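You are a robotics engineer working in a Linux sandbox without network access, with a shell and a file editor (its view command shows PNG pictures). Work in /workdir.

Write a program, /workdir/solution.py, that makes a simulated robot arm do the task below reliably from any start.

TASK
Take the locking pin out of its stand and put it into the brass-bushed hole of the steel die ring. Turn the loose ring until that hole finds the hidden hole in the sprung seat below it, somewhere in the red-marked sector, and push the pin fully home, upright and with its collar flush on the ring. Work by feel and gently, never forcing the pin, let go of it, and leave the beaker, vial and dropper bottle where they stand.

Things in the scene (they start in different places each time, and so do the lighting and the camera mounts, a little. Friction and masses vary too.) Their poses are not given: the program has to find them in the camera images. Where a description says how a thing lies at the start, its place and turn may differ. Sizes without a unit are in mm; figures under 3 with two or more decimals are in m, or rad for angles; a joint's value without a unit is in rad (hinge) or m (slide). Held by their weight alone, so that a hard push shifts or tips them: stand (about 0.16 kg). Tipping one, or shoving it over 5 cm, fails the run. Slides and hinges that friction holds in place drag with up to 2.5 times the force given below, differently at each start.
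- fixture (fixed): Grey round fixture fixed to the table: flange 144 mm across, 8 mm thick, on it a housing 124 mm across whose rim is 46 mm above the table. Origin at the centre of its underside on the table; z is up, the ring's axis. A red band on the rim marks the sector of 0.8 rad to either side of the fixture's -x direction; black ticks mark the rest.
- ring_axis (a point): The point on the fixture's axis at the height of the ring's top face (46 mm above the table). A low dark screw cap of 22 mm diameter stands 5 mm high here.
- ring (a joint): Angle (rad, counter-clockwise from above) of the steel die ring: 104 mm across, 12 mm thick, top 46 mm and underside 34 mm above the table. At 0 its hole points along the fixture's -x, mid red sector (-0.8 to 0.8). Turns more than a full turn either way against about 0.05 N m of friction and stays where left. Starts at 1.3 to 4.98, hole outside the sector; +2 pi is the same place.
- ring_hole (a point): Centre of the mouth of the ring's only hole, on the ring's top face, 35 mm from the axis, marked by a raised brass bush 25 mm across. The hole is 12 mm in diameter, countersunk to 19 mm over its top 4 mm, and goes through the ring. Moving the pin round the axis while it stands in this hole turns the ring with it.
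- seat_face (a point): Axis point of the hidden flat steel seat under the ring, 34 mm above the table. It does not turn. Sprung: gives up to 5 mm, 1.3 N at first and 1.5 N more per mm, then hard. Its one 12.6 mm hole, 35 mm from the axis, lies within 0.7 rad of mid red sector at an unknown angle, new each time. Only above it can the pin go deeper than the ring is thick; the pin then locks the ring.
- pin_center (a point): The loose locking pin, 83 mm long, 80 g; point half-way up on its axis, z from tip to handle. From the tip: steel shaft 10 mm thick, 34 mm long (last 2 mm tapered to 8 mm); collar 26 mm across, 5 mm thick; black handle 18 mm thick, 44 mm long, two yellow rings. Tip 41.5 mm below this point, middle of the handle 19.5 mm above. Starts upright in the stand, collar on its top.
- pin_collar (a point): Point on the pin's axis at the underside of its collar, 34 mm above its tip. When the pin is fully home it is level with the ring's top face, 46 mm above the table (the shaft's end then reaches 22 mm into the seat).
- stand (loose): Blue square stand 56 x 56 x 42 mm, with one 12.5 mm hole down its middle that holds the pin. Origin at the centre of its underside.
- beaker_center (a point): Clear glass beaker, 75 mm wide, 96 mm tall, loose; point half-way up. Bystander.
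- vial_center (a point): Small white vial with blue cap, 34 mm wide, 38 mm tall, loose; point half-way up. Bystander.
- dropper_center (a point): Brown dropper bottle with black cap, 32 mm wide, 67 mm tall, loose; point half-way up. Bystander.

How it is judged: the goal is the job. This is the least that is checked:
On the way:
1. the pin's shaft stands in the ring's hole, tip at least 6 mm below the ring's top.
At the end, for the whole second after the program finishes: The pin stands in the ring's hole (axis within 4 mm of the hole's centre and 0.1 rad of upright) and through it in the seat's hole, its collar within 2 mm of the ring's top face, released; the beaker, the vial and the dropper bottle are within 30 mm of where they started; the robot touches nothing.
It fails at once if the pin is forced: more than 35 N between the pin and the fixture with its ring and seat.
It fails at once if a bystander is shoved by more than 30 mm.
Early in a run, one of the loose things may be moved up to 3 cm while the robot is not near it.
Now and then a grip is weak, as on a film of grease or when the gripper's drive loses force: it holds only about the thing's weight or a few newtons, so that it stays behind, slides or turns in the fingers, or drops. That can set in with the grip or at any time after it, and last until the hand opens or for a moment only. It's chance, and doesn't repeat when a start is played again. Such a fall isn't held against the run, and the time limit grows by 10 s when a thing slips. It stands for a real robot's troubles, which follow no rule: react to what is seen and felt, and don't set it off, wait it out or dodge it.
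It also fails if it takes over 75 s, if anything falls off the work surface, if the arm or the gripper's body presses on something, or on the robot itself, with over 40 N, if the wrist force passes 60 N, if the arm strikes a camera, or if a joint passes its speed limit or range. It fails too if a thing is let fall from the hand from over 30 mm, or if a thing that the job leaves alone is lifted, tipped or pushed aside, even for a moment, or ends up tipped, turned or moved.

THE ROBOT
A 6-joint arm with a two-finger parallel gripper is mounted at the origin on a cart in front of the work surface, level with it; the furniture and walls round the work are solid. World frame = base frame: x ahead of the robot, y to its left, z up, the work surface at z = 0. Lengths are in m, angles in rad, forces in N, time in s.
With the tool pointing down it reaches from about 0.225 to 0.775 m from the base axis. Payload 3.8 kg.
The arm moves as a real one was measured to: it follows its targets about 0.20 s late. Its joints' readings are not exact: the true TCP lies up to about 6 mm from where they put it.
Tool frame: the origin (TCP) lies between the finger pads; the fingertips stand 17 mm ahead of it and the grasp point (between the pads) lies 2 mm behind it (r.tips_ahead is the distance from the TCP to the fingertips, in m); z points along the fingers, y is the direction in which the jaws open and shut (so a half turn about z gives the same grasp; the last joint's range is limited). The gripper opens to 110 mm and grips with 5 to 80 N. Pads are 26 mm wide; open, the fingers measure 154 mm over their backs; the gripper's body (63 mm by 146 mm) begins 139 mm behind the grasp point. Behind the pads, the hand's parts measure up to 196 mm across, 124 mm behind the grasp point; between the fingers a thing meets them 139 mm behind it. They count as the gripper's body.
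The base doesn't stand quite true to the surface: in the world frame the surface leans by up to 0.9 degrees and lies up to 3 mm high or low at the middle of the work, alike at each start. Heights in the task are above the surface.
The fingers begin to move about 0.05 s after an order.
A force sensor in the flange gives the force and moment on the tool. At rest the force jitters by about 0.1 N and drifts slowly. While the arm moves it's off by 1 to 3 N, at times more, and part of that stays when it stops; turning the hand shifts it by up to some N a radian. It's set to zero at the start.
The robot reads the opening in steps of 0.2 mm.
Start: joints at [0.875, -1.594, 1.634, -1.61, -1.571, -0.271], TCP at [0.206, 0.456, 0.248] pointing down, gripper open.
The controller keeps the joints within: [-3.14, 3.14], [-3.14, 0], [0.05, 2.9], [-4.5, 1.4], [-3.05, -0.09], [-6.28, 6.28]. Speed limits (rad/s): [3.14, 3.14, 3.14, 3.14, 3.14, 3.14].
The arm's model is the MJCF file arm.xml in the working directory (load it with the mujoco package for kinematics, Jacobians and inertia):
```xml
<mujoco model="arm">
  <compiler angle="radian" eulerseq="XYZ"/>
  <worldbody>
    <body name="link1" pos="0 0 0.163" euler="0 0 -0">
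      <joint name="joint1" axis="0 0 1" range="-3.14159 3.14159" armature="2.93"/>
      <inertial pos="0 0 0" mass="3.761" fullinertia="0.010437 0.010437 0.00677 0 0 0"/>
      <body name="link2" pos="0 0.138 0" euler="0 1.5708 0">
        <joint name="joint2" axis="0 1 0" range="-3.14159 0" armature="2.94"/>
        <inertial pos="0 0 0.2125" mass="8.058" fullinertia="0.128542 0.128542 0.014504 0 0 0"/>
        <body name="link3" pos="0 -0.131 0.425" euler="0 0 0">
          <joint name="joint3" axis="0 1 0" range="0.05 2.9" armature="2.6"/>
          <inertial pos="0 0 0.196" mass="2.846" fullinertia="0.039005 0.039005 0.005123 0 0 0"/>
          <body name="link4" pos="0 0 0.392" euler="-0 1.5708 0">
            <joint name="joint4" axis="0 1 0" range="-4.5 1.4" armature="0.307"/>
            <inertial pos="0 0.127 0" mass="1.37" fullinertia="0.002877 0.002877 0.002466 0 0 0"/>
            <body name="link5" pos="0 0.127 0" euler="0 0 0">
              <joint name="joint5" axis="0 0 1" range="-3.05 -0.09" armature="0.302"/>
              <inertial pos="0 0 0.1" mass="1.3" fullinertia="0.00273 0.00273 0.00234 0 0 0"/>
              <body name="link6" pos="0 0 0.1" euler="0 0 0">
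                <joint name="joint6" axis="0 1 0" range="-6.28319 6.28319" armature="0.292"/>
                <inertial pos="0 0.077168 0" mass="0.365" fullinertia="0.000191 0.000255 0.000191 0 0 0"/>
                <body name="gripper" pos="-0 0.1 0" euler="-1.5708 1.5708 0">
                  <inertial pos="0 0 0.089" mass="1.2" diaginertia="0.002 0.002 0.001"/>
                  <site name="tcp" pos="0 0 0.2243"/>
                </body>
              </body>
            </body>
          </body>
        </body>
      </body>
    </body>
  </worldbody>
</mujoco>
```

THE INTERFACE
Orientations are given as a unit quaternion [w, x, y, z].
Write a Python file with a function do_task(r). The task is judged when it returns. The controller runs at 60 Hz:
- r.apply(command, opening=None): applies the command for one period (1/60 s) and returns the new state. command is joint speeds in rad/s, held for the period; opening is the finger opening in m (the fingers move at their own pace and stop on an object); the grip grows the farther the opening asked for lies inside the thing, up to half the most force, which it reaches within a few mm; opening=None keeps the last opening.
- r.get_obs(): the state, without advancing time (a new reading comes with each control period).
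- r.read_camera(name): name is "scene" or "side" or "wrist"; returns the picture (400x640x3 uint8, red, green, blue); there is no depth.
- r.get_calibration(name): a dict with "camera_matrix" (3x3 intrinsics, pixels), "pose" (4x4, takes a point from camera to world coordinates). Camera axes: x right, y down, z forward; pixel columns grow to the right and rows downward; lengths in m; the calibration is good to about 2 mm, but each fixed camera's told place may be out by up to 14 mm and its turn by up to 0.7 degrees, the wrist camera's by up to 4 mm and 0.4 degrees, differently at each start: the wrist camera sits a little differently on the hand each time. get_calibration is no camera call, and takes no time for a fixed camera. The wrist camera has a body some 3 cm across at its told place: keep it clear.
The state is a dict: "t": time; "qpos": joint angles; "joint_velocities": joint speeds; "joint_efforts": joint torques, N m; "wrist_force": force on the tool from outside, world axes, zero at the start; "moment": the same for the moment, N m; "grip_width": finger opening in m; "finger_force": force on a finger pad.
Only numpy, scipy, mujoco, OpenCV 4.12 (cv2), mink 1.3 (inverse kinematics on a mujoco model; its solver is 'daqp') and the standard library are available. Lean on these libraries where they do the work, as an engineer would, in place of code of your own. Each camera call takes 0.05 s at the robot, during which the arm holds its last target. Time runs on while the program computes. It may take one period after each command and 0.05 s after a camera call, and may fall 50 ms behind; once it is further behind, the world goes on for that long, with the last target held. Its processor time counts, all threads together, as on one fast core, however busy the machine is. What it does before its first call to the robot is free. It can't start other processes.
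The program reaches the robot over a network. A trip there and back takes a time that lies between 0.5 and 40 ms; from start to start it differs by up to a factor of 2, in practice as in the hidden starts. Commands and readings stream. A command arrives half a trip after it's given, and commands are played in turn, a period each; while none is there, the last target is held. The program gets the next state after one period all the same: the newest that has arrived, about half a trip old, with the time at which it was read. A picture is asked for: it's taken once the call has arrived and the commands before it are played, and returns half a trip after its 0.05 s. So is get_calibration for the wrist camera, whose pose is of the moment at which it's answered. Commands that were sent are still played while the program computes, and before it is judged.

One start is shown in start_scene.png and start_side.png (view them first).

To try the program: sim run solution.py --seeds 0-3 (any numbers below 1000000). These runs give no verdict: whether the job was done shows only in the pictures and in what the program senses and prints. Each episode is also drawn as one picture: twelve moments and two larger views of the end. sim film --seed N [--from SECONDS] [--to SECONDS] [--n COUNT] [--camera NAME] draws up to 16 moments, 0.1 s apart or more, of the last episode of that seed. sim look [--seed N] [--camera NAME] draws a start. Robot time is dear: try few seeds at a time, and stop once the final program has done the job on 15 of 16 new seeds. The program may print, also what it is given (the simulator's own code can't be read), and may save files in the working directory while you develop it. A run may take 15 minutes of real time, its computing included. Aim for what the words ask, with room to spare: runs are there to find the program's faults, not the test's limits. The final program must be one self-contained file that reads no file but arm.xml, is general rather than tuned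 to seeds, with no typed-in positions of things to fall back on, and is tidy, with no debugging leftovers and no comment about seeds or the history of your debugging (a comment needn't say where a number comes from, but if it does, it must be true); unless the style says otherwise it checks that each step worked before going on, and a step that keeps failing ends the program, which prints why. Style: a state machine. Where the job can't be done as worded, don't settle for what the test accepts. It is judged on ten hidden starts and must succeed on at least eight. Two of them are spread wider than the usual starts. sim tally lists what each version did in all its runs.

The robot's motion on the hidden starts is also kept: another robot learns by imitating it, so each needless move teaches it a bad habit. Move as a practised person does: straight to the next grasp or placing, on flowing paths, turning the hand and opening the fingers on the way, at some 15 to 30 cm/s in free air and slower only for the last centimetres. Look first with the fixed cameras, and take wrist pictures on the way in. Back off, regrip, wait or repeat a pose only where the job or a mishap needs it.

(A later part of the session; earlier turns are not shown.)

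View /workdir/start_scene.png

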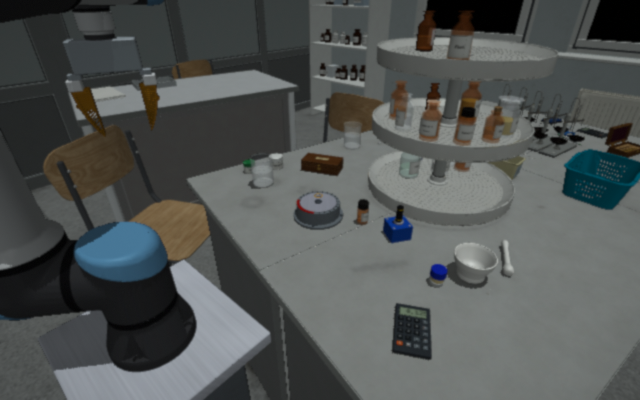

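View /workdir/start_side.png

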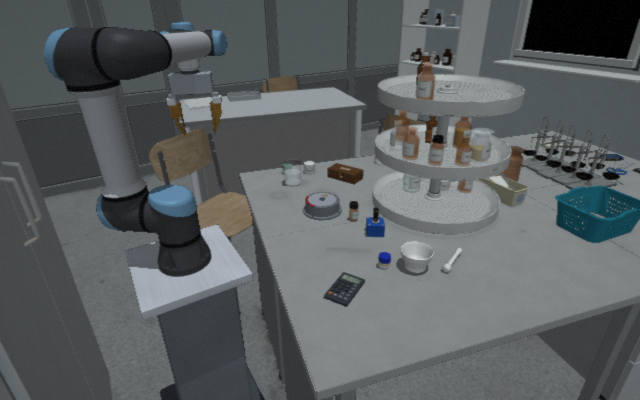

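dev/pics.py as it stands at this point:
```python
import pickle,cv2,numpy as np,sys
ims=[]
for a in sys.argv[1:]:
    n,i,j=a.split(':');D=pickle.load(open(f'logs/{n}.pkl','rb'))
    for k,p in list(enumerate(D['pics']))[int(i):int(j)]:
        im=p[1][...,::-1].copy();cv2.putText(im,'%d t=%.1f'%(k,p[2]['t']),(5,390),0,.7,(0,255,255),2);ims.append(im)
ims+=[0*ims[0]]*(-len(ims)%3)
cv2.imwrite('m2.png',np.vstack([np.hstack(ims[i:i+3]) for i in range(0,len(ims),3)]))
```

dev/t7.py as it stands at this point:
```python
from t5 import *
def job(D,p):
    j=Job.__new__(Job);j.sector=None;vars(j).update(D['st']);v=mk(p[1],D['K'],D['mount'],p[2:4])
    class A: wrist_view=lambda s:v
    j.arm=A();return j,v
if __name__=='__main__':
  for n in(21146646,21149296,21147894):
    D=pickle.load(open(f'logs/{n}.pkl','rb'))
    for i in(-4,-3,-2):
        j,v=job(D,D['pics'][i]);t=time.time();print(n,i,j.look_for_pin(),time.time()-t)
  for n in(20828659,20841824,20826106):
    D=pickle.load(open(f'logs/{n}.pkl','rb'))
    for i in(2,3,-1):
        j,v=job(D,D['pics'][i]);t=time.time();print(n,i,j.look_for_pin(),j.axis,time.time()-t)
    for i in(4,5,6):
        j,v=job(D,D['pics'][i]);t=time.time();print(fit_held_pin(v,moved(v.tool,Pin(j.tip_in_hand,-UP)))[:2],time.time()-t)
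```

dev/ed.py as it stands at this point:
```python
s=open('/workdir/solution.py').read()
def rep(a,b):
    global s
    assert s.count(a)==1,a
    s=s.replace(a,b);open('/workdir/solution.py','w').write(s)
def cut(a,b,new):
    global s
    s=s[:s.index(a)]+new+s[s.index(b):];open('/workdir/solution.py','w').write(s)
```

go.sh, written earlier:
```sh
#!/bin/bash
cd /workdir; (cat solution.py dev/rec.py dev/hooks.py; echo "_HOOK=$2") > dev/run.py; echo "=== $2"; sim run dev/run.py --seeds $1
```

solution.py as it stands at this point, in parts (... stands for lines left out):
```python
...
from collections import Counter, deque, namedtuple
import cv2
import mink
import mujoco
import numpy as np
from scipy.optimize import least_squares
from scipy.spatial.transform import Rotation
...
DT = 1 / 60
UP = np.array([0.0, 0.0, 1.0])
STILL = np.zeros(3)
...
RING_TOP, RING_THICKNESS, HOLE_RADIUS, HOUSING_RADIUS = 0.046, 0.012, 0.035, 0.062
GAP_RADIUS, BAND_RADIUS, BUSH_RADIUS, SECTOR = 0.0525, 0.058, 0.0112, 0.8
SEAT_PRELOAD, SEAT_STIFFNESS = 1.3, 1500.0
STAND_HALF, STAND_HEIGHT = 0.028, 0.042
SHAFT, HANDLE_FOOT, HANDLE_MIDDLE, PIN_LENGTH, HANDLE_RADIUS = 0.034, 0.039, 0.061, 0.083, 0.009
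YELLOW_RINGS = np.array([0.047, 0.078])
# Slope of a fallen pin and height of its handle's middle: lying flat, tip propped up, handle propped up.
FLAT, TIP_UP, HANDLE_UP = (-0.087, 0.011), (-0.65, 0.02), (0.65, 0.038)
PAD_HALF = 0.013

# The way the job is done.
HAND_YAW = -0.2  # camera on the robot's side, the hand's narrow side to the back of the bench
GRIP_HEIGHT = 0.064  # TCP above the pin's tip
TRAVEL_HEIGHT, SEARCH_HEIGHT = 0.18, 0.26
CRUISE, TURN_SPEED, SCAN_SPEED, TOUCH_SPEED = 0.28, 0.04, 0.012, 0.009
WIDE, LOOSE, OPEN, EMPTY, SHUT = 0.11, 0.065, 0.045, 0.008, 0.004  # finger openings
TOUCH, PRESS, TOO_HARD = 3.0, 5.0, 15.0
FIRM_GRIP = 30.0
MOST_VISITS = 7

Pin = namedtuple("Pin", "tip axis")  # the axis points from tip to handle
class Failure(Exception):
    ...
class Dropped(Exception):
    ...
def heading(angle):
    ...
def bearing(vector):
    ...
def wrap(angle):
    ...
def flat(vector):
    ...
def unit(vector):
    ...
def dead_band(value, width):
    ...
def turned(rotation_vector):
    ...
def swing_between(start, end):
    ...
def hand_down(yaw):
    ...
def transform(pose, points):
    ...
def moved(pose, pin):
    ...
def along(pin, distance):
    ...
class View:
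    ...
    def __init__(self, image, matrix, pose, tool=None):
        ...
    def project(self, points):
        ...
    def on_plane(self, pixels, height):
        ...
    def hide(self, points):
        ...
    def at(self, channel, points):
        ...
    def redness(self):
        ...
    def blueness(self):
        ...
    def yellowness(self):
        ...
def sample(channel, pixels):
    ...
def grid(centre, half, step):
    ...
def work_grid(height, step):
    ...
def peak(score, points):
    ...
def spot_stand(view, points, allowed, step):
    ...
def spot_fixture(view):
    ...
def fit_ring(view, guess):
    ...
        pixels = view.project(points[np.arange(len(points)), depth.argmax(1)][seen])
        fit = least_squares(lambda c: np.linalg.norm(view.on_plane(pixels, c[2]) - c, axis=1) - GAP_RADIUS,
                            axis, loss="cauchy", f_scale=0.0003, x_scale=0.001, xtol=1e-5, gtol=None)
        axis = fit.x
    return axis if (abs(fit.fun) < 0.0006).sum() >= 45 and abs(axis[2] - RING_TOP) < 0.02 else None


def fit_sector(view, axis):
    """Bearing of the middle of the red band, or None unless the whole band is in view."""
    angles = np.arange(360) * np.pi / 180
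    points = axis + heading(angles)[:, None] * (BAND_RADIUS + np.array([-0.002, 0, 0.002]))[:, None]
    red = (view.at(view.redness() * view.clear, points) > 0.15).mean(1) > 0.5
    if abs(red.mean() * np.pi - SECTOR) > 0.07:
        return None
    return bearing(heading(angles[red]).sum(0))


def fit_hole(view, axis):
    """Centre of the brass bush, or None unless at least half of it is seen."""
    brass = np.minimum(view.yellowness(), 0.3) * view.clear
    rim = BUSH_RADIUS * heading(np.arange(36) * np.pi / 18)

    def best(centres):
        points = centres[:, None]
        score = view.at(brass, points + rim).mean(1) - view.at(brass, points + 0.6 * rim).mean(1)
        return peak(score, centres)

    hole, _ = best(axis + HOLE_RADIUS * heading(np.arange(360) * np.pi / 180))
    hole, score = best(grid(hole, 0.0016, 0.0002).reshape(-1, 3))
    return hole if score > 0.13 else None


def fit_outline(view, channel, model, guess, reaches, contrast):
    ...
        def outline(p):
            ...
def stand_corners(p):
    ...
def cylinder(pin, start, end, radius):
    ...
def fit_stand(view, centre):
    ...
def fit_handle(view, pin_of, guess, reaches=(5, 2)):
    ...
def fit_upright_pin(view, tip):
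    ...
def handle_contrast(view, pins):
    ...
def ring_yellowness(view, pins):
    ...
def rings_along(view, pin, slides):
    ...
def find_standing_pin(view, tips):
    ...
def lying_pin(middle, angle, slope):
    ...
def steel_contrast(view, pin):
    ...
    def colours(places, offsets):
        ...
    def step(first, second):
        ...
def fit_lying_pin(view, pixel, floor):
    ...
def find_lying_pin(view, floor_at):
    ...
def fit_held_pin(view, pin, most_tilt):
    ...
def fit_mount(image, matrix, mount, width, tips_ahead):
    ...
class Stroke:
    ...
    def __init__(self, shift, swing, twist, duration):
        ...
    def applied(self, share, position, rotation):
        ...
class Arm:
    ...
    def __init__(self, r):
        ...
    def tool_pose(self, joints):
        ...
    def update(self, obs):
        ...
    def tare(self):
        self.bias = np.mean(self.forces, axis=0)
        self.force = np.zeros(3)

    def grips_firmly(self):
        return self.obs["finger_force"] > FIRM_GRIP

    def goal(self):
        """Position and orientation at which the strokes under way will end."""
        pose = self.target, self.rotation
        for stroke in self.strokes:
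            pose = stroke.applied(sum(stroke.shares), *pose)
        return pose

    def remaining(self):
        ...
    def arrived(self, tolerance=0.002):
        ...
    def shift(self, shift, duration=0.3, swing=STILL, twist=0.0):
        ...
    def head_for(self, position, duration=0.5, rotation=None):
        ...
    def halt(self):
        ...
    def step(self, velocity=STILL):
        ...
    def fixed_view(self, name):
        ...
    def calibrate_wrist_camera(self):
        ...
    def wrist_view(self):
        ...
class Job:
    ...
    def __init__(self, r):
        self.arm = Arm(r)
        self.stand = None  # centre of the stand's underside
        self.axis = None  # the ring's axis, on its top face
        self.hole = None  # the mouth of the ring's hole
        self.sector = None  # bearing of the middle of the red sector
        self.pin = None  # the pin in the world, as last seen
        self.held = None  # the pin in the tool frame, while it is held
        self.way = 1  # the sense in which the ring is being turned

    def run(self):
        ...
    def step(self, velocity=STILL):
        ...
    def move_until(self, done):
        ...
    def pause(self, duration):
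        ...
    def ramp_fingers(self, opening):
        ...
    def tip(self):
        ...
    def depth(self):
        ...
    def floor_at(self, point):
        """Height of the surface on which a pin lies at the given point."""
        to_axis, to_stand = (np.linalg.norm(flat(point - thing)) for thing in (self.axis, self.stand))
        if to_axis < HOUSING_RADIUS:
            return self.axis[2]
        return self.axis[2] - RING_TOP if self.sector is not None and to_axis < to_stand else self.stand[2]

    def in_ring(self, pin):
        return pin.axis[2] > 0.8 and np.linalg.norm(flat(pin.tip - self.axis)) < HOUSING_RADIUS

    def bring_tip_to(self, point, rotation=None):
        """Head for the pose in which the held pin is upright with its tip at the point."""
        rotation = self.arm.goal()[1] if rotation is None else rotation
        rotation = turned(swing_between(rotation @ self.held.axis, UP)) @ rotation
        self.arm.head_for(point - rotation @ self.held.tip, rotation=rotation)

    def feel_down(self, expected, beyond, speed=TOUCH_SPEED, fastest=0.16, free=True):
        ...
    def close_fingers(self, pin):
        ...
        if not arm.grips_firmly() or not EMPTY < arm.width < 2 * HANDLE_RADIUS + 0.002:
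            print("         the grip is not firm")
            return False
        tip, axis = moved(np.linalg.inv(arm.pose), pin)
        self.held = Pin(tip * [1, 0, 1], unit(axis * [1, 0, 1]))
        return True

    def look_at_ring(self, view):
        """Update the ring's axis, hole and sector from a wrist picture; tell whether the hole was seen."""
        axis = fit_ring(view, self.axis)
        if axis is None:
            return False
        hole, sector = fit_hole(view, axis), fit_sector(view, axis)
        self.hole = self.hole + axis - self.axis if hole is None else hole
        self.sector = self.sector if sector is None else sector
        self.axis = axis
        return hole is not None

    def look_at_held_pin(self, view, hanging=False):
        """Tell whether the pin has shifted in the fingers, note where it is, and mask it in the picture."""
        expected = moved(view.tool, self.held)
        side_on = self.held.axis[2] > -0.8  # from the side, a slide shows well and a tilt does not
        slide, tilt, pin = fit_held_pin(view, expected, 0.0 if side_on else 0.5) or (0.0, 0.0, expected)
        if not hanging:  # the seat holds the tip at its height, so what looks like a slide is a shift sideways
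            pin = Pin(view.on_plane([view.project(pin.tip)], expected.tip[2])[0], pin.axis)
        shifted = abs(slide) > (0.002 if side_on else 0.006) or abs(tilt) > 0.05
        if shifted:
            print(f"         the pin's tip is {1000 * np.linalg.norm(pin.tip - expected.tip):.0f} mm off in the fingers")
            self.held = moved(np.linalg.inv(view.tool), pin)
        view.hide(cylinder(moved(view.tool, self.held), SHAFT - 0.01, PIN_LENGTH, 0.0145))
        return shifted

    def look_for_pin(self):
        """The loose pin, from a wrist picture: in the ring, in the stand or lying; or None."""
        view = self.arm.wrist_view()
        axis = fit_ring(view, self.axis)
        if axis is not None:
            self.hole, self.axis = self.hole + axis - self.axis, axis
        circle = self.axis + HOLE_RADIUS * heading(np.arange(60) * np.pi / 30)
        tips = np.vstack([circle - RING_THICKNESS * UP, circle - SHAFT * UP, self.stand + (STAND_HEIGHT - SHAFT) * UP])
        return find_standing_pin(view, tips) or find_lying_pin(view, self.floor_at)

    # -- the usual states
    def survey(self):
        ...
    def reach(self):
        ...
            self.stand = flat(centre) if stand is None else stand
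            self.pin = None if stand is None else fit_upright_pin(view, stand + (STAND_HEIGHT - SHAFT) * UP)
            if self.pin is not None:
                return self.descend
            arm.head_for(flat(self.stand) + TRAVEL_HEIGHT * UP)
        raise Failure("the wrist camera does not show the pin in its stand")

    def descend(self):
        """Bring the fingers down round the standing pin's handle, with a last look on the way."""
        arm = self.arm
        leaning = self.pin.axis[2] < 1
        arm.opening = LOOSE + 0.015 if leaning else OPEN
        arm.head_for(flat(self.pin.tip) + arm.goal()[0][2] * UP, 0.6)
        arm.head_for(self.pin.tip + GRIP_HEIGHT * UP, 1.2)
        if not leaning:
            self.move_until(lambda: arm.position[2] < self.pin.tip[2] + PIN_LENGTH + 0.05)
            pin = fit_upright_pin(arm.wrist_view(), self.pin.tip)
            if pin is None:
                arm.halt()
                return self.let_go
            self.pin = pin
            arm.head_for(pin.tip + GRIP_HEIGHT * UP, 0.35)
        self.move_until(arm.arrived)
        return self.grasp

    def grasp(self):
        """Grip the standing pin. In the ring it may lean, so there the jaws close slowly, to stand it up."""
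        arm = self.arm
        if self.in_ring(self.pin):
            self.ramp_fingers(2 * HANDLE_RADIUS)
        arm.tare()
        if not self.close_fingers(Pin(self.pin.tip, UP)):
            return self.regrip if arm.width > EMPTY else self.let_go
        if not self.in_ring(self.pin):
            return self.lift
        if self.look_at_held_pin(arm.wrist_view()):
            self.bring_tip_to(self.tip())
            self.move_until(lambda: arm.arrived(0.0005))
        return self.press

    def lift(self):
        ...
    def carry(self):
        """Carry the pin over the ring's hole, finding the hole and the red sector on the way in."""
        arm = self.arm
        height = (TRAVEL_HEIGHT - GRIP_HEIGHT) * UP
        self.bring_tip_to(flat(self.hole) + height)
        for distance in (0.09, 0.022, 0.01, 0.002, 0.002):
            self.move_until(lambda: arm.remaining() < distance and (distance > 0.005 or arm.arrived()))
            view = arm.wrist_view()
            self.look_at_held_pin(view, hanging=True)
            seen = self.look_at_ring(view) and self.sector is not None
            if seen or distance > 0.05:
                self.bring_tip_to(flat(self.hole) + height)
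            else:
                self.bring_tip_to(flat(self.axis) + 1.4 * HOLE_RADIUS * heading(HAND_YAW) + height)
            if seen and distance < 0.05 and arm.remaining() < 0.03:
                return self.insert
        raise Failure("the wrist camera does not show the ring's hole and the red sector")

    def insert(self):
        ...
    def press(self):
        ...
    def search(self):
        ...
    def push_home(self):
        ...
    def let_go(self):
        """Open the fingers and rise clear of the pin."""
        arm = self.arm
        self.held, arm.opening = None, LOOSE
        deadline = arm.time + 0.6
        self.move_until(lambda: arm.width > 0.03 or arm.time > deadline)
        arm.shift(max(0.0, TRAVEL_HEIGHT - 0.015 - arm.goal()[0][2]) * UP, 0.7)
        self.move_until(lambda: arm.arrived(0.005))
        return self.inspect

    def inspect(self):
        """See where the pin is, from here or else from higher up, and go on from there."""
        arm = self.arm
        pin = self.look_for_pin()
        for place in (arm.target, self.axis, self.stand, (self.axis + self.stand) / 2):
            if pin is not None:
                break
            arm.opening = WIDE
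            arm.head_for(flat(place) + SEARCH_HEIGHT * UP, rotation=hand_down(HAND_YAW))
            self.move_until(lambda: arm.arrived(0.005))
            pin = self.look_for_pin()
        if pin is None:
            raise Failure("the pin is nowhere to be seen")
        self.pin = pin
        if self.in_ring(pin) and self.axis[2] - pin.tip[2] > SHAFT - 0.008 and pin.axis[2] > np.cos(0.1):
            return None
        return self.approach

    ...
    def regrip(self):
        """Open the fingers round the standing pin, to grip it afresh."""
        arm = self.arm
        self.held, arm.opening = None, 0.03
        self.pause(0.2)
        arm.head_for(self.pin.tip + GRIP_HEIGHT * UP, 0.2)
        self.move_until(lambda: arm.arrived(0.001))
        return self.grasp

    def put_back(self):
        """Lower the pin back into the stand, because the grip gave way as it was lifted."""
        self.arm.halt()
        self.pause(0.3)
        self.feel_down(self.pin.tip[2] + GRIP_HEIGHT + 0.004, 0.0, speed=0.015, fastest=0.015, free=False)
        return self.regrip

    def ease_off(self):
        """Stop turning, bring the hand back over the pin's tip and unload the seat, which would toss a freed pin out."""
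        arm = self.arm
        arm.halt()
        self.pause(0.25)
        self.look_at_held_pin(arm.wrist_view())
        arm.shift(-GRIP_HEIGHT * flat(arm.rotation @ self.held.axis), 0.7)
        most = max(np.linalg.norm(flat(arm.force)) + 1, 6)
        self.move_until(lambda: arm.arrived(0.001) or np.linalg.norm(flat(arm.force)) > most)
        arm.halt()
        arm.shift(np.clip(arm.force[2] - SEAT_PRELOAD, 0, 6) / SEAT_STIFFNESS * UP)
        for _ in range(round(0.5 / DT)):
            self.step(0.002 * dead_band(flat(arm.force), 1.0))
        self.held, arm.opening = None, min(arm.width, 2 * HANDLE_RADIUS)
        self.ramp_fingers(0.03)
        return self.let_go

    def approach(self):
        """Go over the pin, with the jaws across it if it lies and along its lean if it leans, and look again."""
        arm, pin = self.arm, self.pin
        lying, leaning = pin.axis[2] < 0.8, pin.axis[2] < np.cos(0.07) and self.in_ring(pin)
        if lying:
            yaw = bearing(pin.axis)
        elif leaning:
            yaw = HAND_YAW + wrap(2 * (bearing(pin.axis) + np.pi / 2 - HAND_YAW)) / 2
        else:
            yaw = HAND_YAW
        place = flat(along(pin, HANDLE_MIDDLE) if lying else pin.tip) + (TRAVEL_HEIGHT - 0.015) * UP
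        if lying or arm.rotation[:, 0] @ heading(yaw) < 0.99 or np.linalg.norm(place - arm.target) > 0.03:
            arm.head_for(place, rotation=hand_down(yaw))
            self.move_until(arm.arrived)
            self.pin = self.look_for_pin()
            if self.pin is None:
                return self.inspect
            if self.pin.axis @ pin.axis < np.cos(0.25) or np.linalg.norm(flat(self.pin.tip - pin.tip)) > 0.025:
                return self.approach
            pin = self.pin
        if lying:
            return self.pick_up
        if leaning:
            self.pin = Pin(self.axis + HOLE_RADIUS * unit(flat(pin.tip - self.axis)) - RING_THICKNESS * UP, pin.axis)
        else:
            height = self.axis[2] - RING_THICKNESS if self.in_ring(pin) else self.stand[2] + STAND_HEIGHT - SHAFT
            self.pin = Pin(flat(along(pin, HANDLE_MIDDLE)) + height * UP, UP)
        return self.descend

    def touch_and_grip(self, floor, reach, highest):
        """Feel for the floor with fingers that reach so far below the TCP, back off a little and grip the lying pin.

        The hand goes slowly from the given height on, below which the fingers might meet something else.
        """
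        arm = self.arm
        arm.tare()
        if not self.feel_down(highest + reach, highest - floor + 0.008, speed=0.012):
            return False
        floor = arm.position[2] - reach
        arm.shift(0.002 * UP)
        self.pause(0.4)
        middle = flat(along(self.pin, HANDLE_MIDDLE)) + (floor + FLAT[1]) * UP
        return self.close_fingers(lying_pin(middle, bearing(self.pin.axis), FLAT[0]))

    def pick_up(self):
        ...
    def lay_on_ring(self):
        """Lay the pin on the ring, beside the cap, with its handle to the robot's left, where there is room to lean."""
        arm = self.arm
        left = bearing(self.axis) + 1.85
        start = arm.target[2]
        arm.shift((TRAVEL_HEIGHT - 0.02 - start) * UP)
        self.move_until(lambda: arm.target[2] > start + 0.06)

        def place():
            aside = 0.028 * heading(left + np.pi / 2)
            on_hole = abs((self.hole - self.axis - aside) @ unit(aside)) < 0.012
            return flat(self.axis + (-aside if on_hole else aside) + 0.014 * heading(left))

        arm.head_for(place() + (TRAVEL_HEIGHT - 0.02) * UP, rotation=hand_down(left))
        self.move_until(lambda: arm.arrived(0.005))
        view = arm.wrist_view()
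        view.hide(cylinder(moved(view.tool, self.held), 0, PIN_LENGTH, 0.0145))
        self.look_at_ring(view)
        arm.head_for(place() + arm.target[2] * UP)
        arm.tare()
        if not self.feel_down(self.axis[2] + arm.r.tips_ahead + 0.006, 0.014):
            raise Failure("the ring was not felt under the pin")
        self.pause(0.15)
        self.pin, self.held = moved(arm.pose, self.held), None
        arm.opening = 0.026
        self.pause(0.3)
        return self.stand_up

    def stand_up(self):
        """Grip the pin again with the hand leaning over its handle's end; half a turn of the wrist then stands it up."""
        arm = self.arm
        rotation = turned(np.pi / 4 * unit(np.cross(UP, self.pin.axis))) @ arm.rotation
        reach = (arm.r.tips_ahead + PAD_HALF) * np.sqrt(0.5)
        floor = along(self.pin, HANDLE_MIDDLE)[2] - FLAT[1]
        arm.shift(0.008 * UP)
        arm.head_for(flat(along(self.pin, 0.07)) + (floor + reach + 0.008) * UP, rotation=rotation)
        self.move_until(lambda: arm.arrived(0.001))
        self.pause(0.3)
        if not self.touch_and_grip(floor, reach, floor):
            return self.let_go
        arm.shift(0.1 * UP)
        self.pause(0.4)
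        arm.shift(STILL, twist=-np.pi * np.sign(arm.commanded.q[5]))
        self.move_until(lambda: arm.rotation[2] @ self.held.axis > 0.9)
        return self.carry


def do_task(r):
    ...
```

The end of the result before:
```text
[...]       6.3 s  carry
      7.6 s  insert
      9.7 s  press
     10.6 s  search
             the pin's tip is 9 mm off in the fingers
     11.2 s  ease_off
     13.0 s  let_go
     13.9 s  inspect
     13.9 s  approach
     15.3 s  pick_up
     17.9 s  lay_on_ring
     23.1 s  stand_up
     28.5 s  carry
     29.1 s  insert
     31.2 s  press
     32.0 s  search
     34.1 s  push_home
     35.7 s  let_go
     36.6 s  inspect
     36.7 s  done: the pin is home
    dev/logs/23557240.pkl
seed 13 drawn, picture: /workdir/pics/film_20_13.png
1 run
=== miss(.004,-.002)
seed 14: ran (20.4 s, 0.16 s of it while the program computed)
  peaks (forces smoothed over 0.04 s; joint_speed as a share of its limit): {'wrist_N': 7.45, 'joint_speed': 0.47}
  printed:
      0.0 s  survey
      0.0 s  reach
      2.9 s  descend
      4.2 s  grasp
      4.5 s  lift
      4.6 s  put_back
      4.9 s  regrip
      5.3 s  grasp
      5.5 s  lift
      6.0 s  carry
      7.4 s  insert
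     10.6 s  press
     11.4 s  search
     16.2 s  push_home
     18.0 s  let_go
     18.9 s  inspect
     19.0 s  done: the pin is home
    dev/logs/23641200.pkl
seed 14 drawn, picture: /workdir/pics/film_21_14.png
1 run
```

```bash
cd /workdir/dev; python pl.py 23557240:4:15 23641200:4:12; python pics.py 23309569:6:12 23557240:6:9 23381378:4:7; python - <<'E'
from t7 import *
D=pickle.load(open('logs/23309569.pkl','rb'));print(D['st'])
for i in range(4,12):
    j,v=job(D,D['pics'][i]);a=fit_ring(v,j.axis);print(i,v.tool[:3,3],v.tool[:3,2],a,None if a is None else (fit_hole(v,a),fit_sector(v,a)))
for n in(23557240,23641200):
  D=pickle.load(open(f'logs/{n}.pkl','rb'))
  print([(round(l[0]['t'],2),round(l[0]['finger_force'],1),round(l[0]['grip_width']*1e3,1)) for l in D['log'] if 4.3<l[0]['t']<5.3 and l[2]<.01])
E
```

View /workdir/dev/m2.png

View /workdir/dev/m.png

```text
{'stand': array([ 0.437 , -0.2875, -0.0105]), 'axis': array([0.5711, 0.0634, 0.0434]), 'hole': array([0.5646, 0.029 , 0.0434]), 'way': 1}
4 [ 0.4959 -0.119   0.1801] [ 0.0001 -0.     -1.    ] [0.5688 0.0657 0.0449] (array([0.5621, 0.0316, 0.0449]), np.float64(2.670353755551324))
5 [ 0.4897 -0.1314  0.1654] [-0.0001  0.     -1.    ] None None
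6 [0.5874 0.0853 0.1599] [-0.0002  0.0001 -1.    ] [0.5712 0.0633 0.0435] (array([0.5647, 0.029 , 0.0435]), None)
7 [0.5886 0.0953 0.1623] [ 0.2715 -0.6528 -0.7072] None None
8 [0.5682 0.0562 0.1807] [ 0.2883 -0.6919 -0.662 ] None None
9 [0.6064 0.0619 0.188 ] [ 0.294  -0.7069 -0.6433] None None
10 [0.6141 0.0655 0.1878] [ 0.294  -0.707  -0.6432] None None
11 [0.6142 0.0655 0.1878] [ 0.294  -0.707  -0.6432] None None
[(4.56, 0.0, 45.1), (4.58, 0.0, 45.1), (4.59, 0.0, 45.1), (4.61, 0.0, 44.4), (4.62, 0.0, 42.0), (4.64, 0.0, 38.2), (4.66, 0.0, 33.4), (4.67, 0.0, 28.1), (4.69, 0.0, 22.1), (4.71, 3.0, 16.8), (4.72, 40.0, 14.9), (4.74, 40.0, 14.9), (4.76, 40.0, 14.9), (4.78, 40.0, 14.9), (4.79, 40.0, 14.9), (4.81, 40.0, 14.9), (4.83, 40.0, 14.9), (4.84, 40.0, 14.9), (4.86, 40.0, 14.9), (4.88, 40.0, 14.9), (4.89, 40.0, 14.9), (4.91, 41.3, 13.7), (4.92, 22.2, 14.4), (4.94, 12.2, 15.4), (4.96, 6.7, 16.1), (4.97, 3.7, 16.8), (4.99, 2.2, 17.0), (5.01, 1.7, 17.3), (5.03, 1.5, 17.3), (5.04, 1.4, 17.3), (5.06, 1.3, 17.3), (5.08, 1.3, 17.3), (5.09, 1.3, 17.3), (5.11, 1.3, 17.3), (5.12, 1.3, 17.3), (5.14, 1.3, 17.3), (5.16, 1.3, 17.3), (5.17, 1.3, 17.3), (5.19, 1.3, 17.3), (5.21, 1.3, 17.3), (5.22, 1.3, 17.3)]
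[(4.31, 0.0, 44.4), (4.33, 0.0, 42.0), (4.34, 0.0, 38.2), (4.36, 0.0, 33.4), (4.38, 0.0, 28.1), (4.39, 0.0, 22.1), (4.41, 3.3, 16.8), (4.42, 40.0, 14.9), (4.44, 40.0, 14.9), (4.46, 40.0, 14.9), (4.47, 40.0, 14.9), (4.49, 40.0, 14.9), (4.51, 40.0, 14.9), (4.53, 40.0, 14.9), (4.54, 40.0, 14.9), (4.56, 40.0, 14.9), (4.58, 40.0, 14.9), (4.59, 40.0, 14.9), (4.61, 41.3, 13.7), (4.62, 22.2, 14.4), (4.64, 12.2, 15.4), (4.66, 6.7, 16.1), (4.67, 3.7, 16.8), (4.69, 2.5, 17.0), (4.71, 2.0, 17.3), (4.72, 1.8, 17.3), (4.74, 1.7, 17.3), (4.76, 1.6, 17.3), (4.78, 1.6, 17.3), (4.79, 1.6, 17.3), (4.81, 1.6, 17.3), (4.83, 1.6, 17.3), (4.84, 1.6, 17.3), (4.86, 1.6, 17.3), (4.88, 1.6, 17.3), (4.89, 1.6, 17.3), (4.91, 1.6, 17.3), (4.92, 1.6, 17.3)]
```

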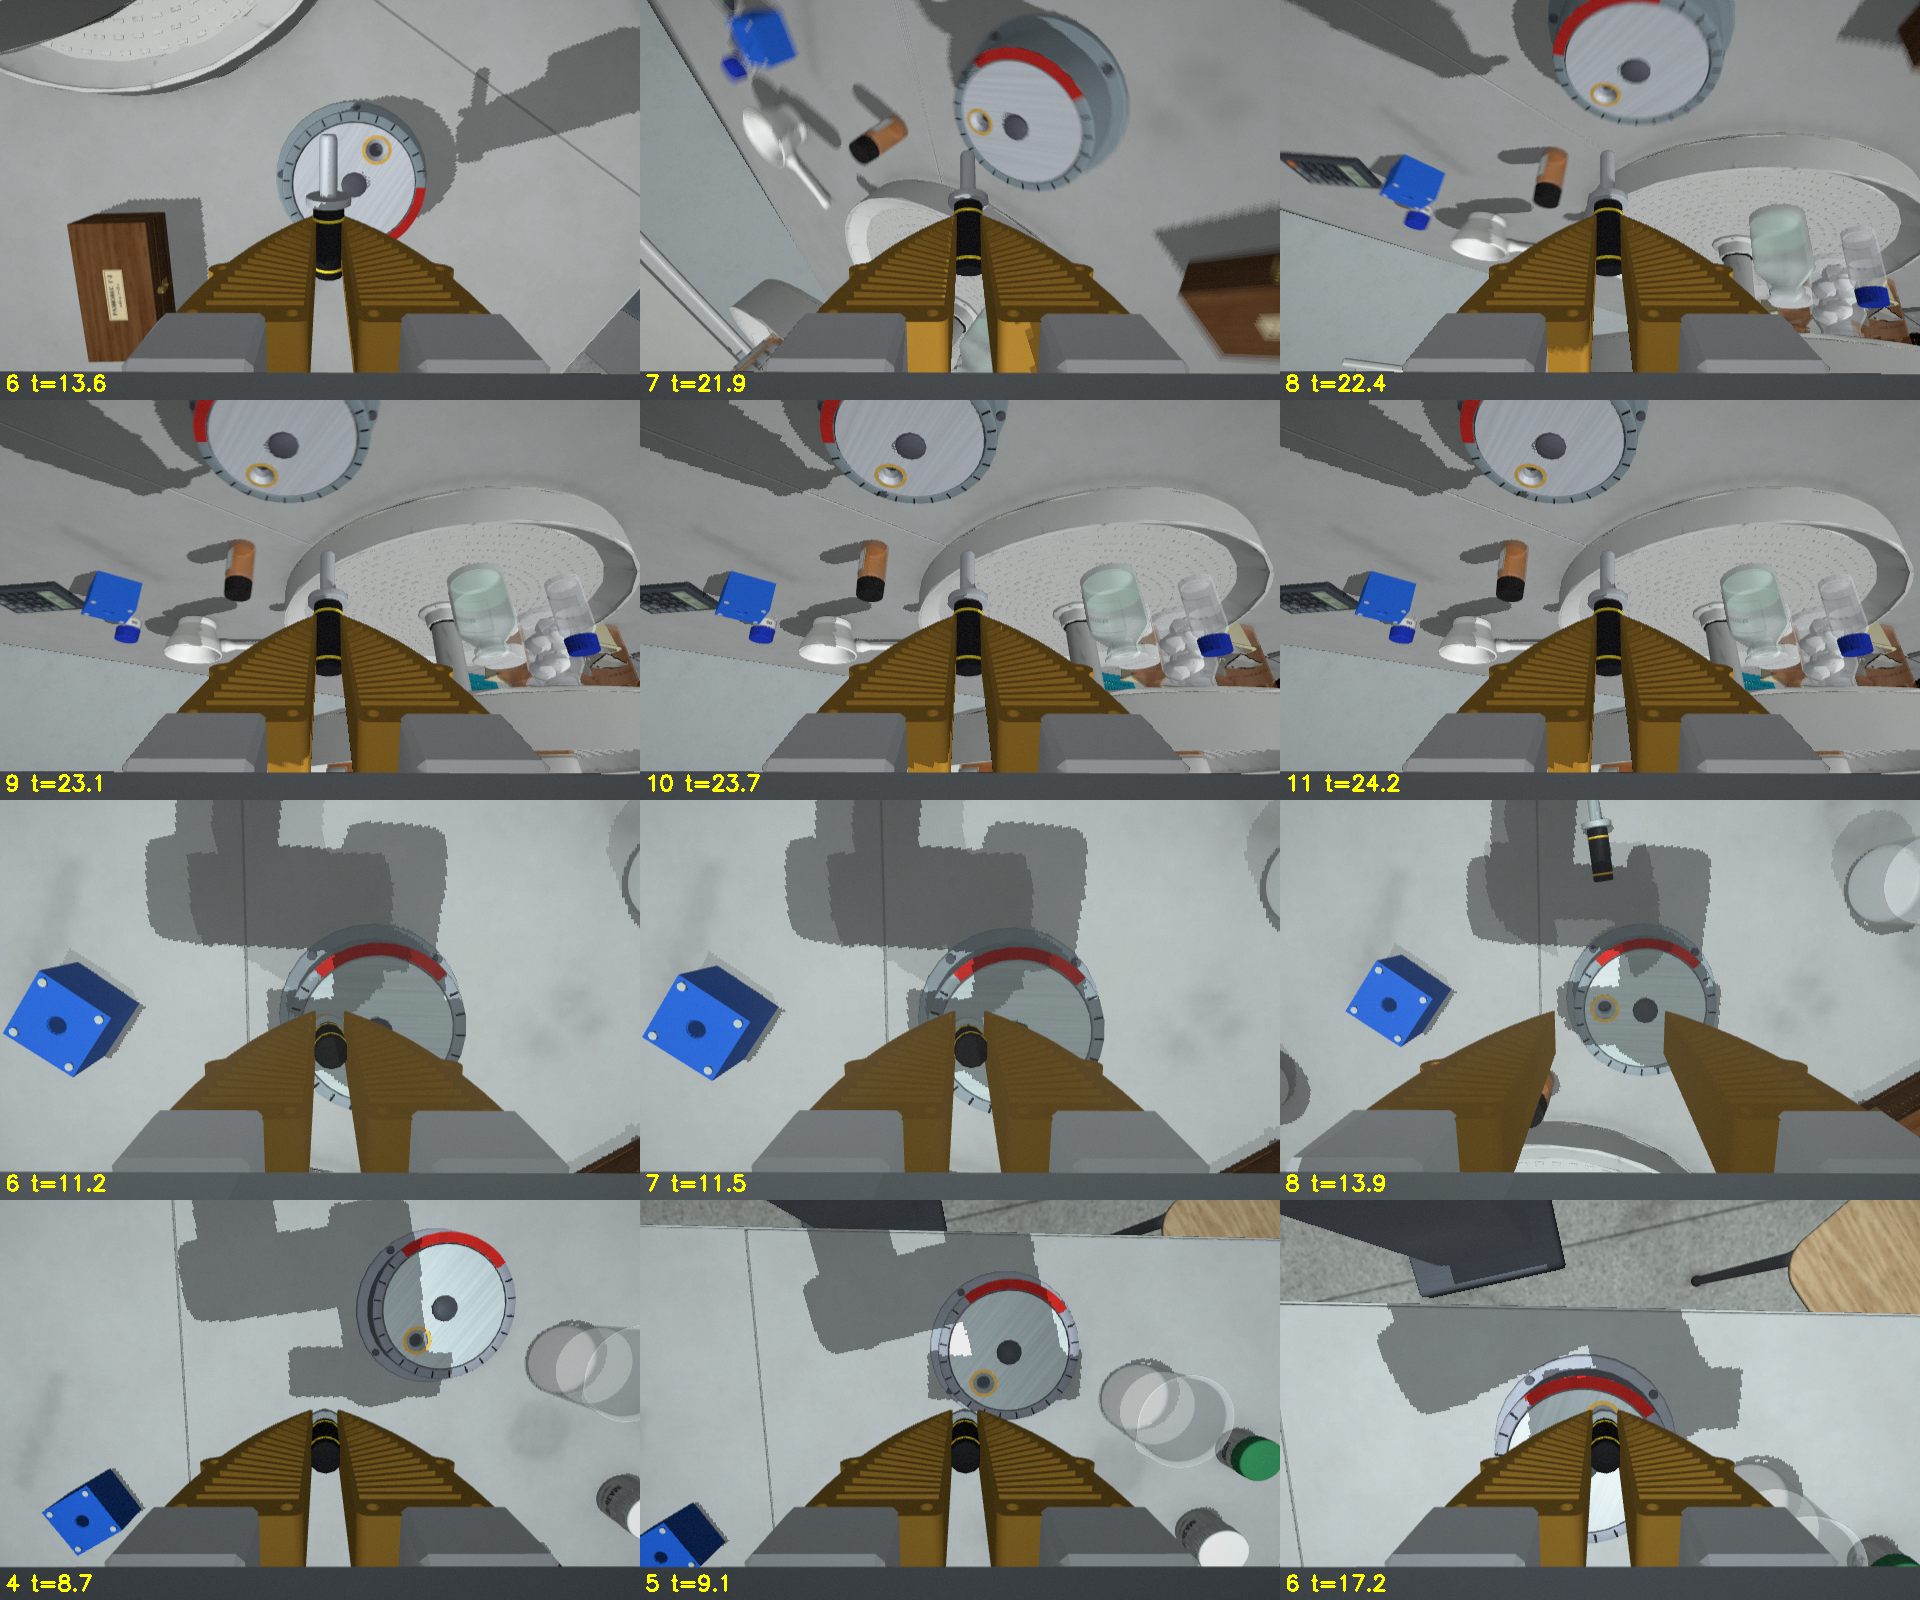

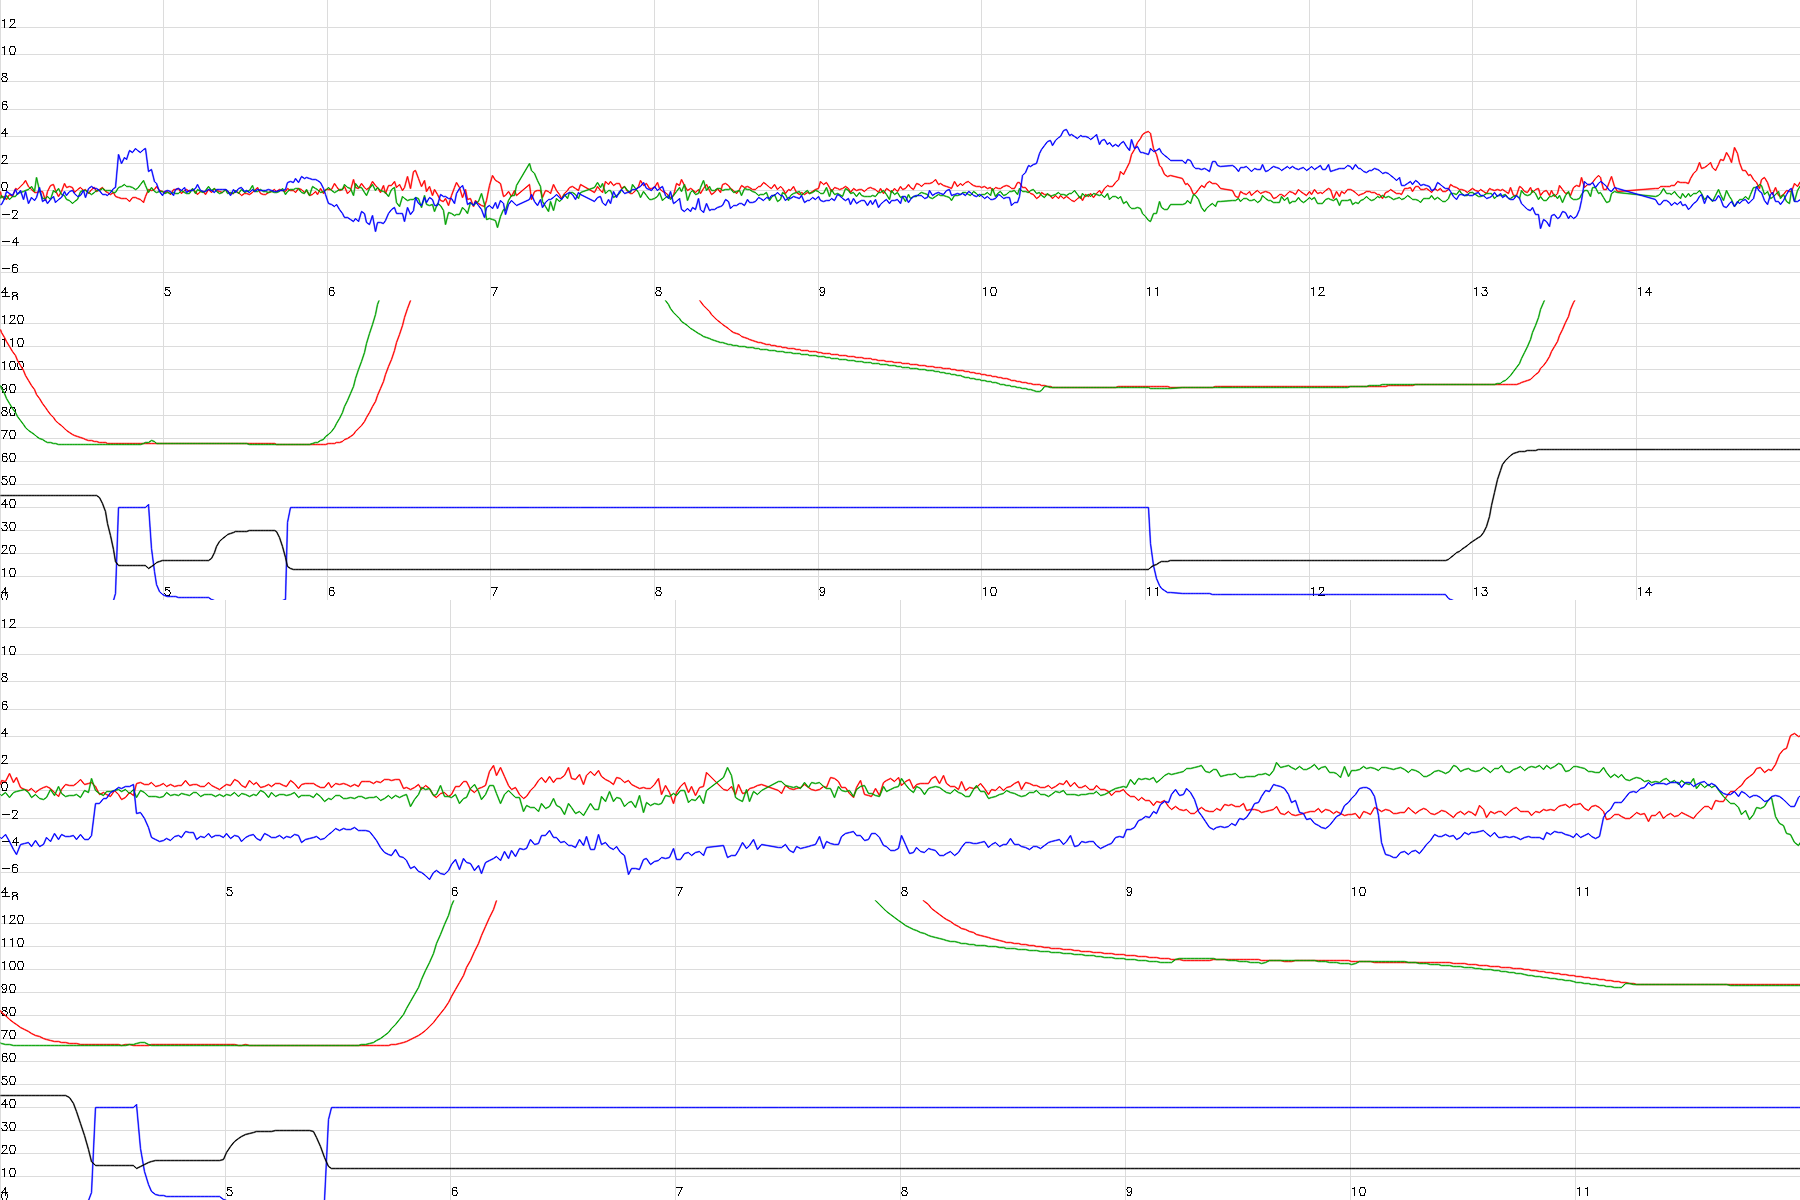

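```bash
cd /workdir/dev; python - <<'E'
from ed import *
cut('def fit_sector','def fit_hole','''def fit_sector(view, axis):
    """Bearing of the middle of the red band, or None unless at least one of its ends is in view."""
    angles = np.arange(360) * np.pi / 180
    points = axis + heading(angles)[:, None] * (BAND_RADIUS + np.array([-0.002, 0, 0.002]))[:, None]
    seen = view.at(view.clear, points).min(1) > 0.99
    red = (view.at(view.redness(), points) > 0.15).mean(1) > 0.5
    errors = (((np.cos(angles[:, None] - angles) > np.cos(SECTOR)) != red) & seen).sum(1)
    best = errors <= errors.min() + 1
    if (red & seen).sum() < 30 or errors.min() > 8 or best.sum() > 10:
        return None
    return bearing(heading(angles[best]).sum(0))


''')
cut('    def look_at_ring','    def look_for_pin','''    def look_at_ring(self, view):
        """Update the ring's axis, hole and sector from a wrist picture; tell whether the hole was seen."""
        axis = fit_ring(view, self.axis)
        if axis is not None:
            self.hole, self.axis, self.ring_seen = self.hole + axis - self.axis, axis, True
        if not self.ring_seen:
            return False
        hole, sector = fit_hole(view, self.axis), fit_sector(view, self.axis)
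        self.hole = self.hole if hole is None else hole
        self.sector = self.sector if sector is None else sector
        return hole is not None

    def look_at_held_pin(self, view, hanging=False):
        """Tell whether the pin has shifted in the fingers, note where it is, and mask it in the picture.

        Seen from above, a tilt shows well, but a slide looks like a shift sideways; only a hanging pin is taken to
        have slid. Seen from the side, in a leaning hand, a slide shows well and a tilt does not.
        """
        expected = moved(view.tool, self.held)
        from_above = self.held.axis[2] < -0.8
        slide, tilt, pin = fit_held_pin(view, expected, 0.5 if from_above else 0.0) or (0.0, 0.0, expected)
        if from_above and not (hanging and slide > 0.008):
            pin = Pin(view.on_plane([view.project(pin.tip)], expected.tip[2])[0], pin.axis)
        shifted = abs(slide) > (0.006 if from_above else 0.002) or abs(tilt) > 0.05
        if shifted:
            print(f"         the pin's tip is {1000 * np.linalg.norm(pin.tip - expected.tip):.0f} mm off in the fingers")
            self.held = moved(np.linalg.inv(view.tool), pin)
        view.hide(cylinder(moved(view.tool, self.held), SHAFT - 0.01, PIN_LENGTH, 0.0145))
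        return shifted

''')
rep('''        axis = fit_ring(view, self.axis)
        if axis is not None:
            self.hole, self.axis = self.hole + axis - self.axis, axis
        circle''','''        self.look_at_ring(view)
        circle''')
rep("if self.sector is not None and to_axis","if self.ring_seen and to_axis")
rep('''        self.pin = None  #''','''        self.ring_seen = False  # whether the wrist camera has measured the axis
        self.pin = None  #''')
rep("if seen or distance > 0.05:","if seen or distance > 0.05 or not arm.points_down():")
rep('''    def goal(self):''','''    def points_down(self):
        return self.rotation[2, 2] < -0.9

    def goal(self):''')
rep("        self.move_until(lambda: arm.rotation[2] @ self.held.axis > 0.9)\n","        self.move_until(lambda: not arm.strokes)\n")
cut('    def descend','    def grasp','''    def descend(self):
        """Bring the fingers down round the standing pin's handle; at the stand, with a last look on the way."""
        arm = self.arm
        arm.opening = LOOSE if self.in_ring(self.pin) else OPEN
        arm.head_for(flat(self.pin.tip) + arm.goal()[0][2] * UP, 0.6)
        arm.head_for(self.pin.tip + GRIP_HEIGHT * UP, 1.2)
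        if not self.in_ring(self.pin):
            self.move_until(lambda: arm.position[2] < self.pin.tip[2] + PIN_LENGTH + 0.05)
            pin = fit_upright_pin(arm.wrist_view(), self.pin.tip)
            if pin is None:
                arm.halt()
                return self.let_go
            self.pin = pin
            arm.head_for(pin.tip + GRIP_HEIGHT * UP, 0.35)
        self.move_until(arm.arrived)
        return self.grasp

''')
rep("self.close_fingers(Pin(self.pin.tip, UP))","self.close_fingers(self.pin)")
cut('    def ease_off','    def touch_and_grip','''    def ease_off(self):
        """Stand the pin upright in the ring and free it gently: a leaning pin would topple, a loaded seat toss it out."""
        arm = self.arm
        arm.halt()
        self.pause(0.25)
        for turn_hand in (False, True):
            self.look_at_held_pin(arm.wrist_view())
            lean = flat(arm.rotation @ self.held.axis)
            if np.linalg.norm(lean) < 0.05:
                break
            if turn_hand:  # the pin did not swing back in the fingers, so the grip holds again
                self.bring_tip_to(self.tip())
            else:
                arm.shift(-GRIP_HEIGHT * lean, 0.7)
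            most = max(np.linalg.norm(flat(arm.force)) + 1, 6)
            self.move_until(lambda: arm.arrived(0.0005) or np.linalg.norm(flat(arm.force)) > most)
            arm.halt()
            self.pause(0.2)
        arm.shift(np.clip(arm.force[2] - SEAT_PRELOAD, 0, 6) / SEAT_STIFFNESS * UP)
        for _ in range(round(0.4 / DT)):
            self.step(0.002 * dead_band(flat(arm.force), 1.0))
        self.held, arm.opening = None, min(arm.width, 2 * HANDLE_RADIUS)
        self.ramp_fingers(OPEN)
        pin = self.look_for_pin()
        if pin is None or not self.in_ring(pin) or self.is_home(pin) or not arm.points_down():
            return self.let_go
        self.pin = self.standing(pin)
        return self.regrip

    def approach(self):
        """Go over the pin, with the jaws across it if it lies, and look again."""
        arm, pin = self.arm, self.pin
        lying = pin.axis[2] < 0.8
        rotation = hand_down(bearing(pin.axis) if lying else HAND_YAW)
        place = flat(along(pin, HANDLE_MIDDLE)) + LOOK_HEIGHT * UP
        if lying or not np.allclose(arm.rotation, rotation, atol=0.02) or np.linalg.norm(place - arm.target) > 0.03:
            arm.head_for(place, rotation=rotation)
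            self.move_until(arm.arrived)
            self.pin = self.look_for_pin()
            if self.pin is None:
                return self.inspect
            if self.pin.axis @ pin.axis < np.cos(0.25) or np.linalg.norm(flat(self.pin.tip - pin.tip)) > 0.025:
                return self.approach
        if lying:
            return self.pick_up
        self.pin = self.standing(self.pin)
        return self.descend

''')
rep('''    def bring_tip_to''','''    def is_home(self, pin):
        return self.in_ring(pin) and self.axis[2] - pin.tip[2] > SHAFT - 0.008 and pin.axis[2] > np.cos(0.1)

    def standing(self, pin):
        """The upright pin, resting on the seat or in the stand, whose handle is where the given pin's is."""
        height = self.axis[2] - RING_THICKNESS if self.in_ring(pin) else self.stand[2] + STAND_HEIGHT - SHAFT
        return Pin(flat(along(pin, HANDLE_MIDDLE)) + height * UP, UP)

    def bring_tip_to''')
rep('''        if self.in_ring(pin) and self.axis[2] - pin.tip[2] > SHAFT - 0.008 and pin.axis[2] > np.cos(0.1):
            return None
        return self.approach
''','''        return None if self.is_home(pin) else self.approach
''')
rep("TRAVEL_HEIGHT, SEARCH_HEIGHT = 0.18, 0.26","LOOK_HEIGHT, TRAVEL_HEIGHT, SEARCH_HEIGHT = 0.165, 0.18, 0.26")
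rep("TRAVEL_HEIGHT - 0.015 - arm","LOOK_HEIGHT - arm")
rep("(TRAVEL_HEIGHT - 0.02 - start)","(LOOK_HEIGHT - start)")
rep("(TRAVEL_HEIGHT - 0.02) * UP","LOOK_HEIGHT * UP")
rep("self.held, arm.opening = None, 0.03\n","self.held, arm.opening = None, max(arm.width, 0.03)\n")
E
./go.sh 11 "drop('carry',.65)"; ./go.sh 13 "grease('search',.4,.0171)"; ./go.sh 15 "weak('carry',.5,.0177)"; ./go.sh 16 "drop('insert',.45)"
```

```text
=== drop('carry',.65)
seed 11: ran (40.02 s, 0.57 s of it while the program computed)
  peaks (forces smoothed over 0.04 s; joint_speed as a share of its limit): {'wrist_N': 17.14, 'joint_speed': 0.57}
  printed:
      0.0 s  survey
      0.0 s  reach
      3.4 s  descend
      4.8 s  grasp
      5.0 s  lift
      5.5 s  carry
             the pin slipped out of the fingers
      6.5 s  let_go
      7.3 s  inspect
      7.4 s  approach
      9.1 s  pick_up
     11.4 s  lay_on_ring
     16.4 s  stand_up
     22.6 s  carry
             the pin's tip is 3 mm off in the fingers
     23.2 s  insert
     25.3 s  press
     26.2 s  search
             the pin's tip is 3 mm off in the fingers
     26.8 s  ease_off
     28.2 s  let_go
     29.1 s  inspect
     29.1 s  approach
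     30.9 s  descend
     32.2 s  grasp
     33.5 s  press
     34.0 s  search
     36.0 s  push_home
     37.6 s  let_go
     38.5 s  inspect
     38.6 s  done: the pin is home
    dev/logs/23890214.pkl
seed 11 drawn, picture: /workdir/pics/film_22_11.png
1 run
=== grease('search',.4,.0171)
seed 13: ran (26.94 s, 1.01 s of it while the program computed)
  peaks (forces smoothed over 0.04 s; joint_speed as a share of its limit): {'wrist_N': 5.88, 'joint_speed': 0.47}
  printed:
      0.0 s  survey
      0.0 s  reach
      3.2 s  descend
      4.5 s  grasp
      4.8 s  lift
      5.2 s  carry
      6.6 s  insert
      8.7 s  press
      9.6 s  search
             the pin's tip is 4 mm off in the fingers
     10.1 s  ease_off
     13.3 s  regrip
     13.8 s  grasp
     14.6 s  press
     15.3 s  push_home
     16.0 s  ease_off
             the pin's tip is 0 mm off in the fingers
     17.4 s  regrip
     18.1 s  grasp
             the grip is not firm
     19.6 s  let_go
     20.5 s  inspect
    stopped: the pin is nowhere to be seen
    dev/logs/24039399.pkl
seed 13 drawn, picture: /workdir/pics/film_23_13.png
1 run
=== weak('carry',.5,.0177)
seed 15: stopped at 75.00 s: out of time (75.0 s, 1.18 s of it while the program computed)
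  peaks (forces smoothed over 0.04 s; joint_speed as a share of its limit): {'wrist_N': 15.86, 'joint_speed': 0.58}
  printed:
      0.0 s  survey
      0.0 s  reach
      3.3 s  descend
      4.7 s  grasp
      5.0 s  lift
      5.4 s  carry
      7.1 s  insert
      9.2 s  press
     10.3 s  push_home
     11.0 s  ease_off
             the pin's tip is 2 mm off in the fingers
     12.3 s  regrip
     13.1 s  grasp
             the grip is not firm
     14.5 s  let_go
     15.5 s  inspect
     15.6 s  approach
     17.7 s  pick_up
     20.9 s  lay_on_ring
     25.5 s  stand_up
     31.6 s  carry
             the pin's tip is 3 mm off in the fingers
     32.2 s  insert
     34.3 s  press
     35.4 s  search
     37.0 s  ease_off
     38.4 s  let_go
     39.3 s  inspect
     41.2 s  approach
     42.8 s  pick_up
     45.6 s  lay_on_ring
     51.1 s  stand_up
     57.4 s  carry
             the pin's tip is 4 mm off in the fingers
     58.0 s  insert
     60.1 s  press
     61.2 s  search
             the pin's tip is 2 mm off in the fingers
     61.9 s  ease_off
     63.3 s  let_go
     64.2 s  inspect
     64.3 s  approach
     66.1 s  descend
     67.4 s  grasp
             the pin's tip is 5 mm off in the fingers
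     69.3 s  press
     69.8 s  search
     72.5 s  push_home
     74.0 s  let_go
     75.0 s  inspect
seed 15 drawn, picture: /workdir/pics/film_24_15.png
1 run
=== drop('insert',.45)
seed 16: ran (29.61 s)
  peaks (forces smoothed over 0.04 s; joint_speed as a share of its limit): {'wrist_N': 30.4, 'joint_speed': 0.45}
  printed:
      0.0 s  survey
      0.0 s  reach
      3.0 s  descend
      4.4 s  grasp
      4.7 s  lift
      5.1 s  carry
      6.9 s  insert
             the pin does not enter the hole
             the pin's tip is 21 mm off in the fingers
      9.3 s  carry
      9.4 s  insert
             the pin does not enter the hole
     12.0 s  carry
     12.2 s  insert
             the pin does not enter the hole
     15.4 s  carry
     15.6 s  insert
             the pin does not enter the hole
     18.7 s  carry
     18.9 s  insert
             the pin does not enter the hole
     21.9 s  carry
     22.1 s  insert
             the pin does not enter the hole
     25.1 s  carry
     25.4 s  insert
             the pin does not enter the hole
    stopped: 'carry' was tried 7 times and the pin is still not home
    dev/logs/24472387.pkl
seed 16 drawn, picture: /workdir/pics/film_25_16.png
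1 run
```

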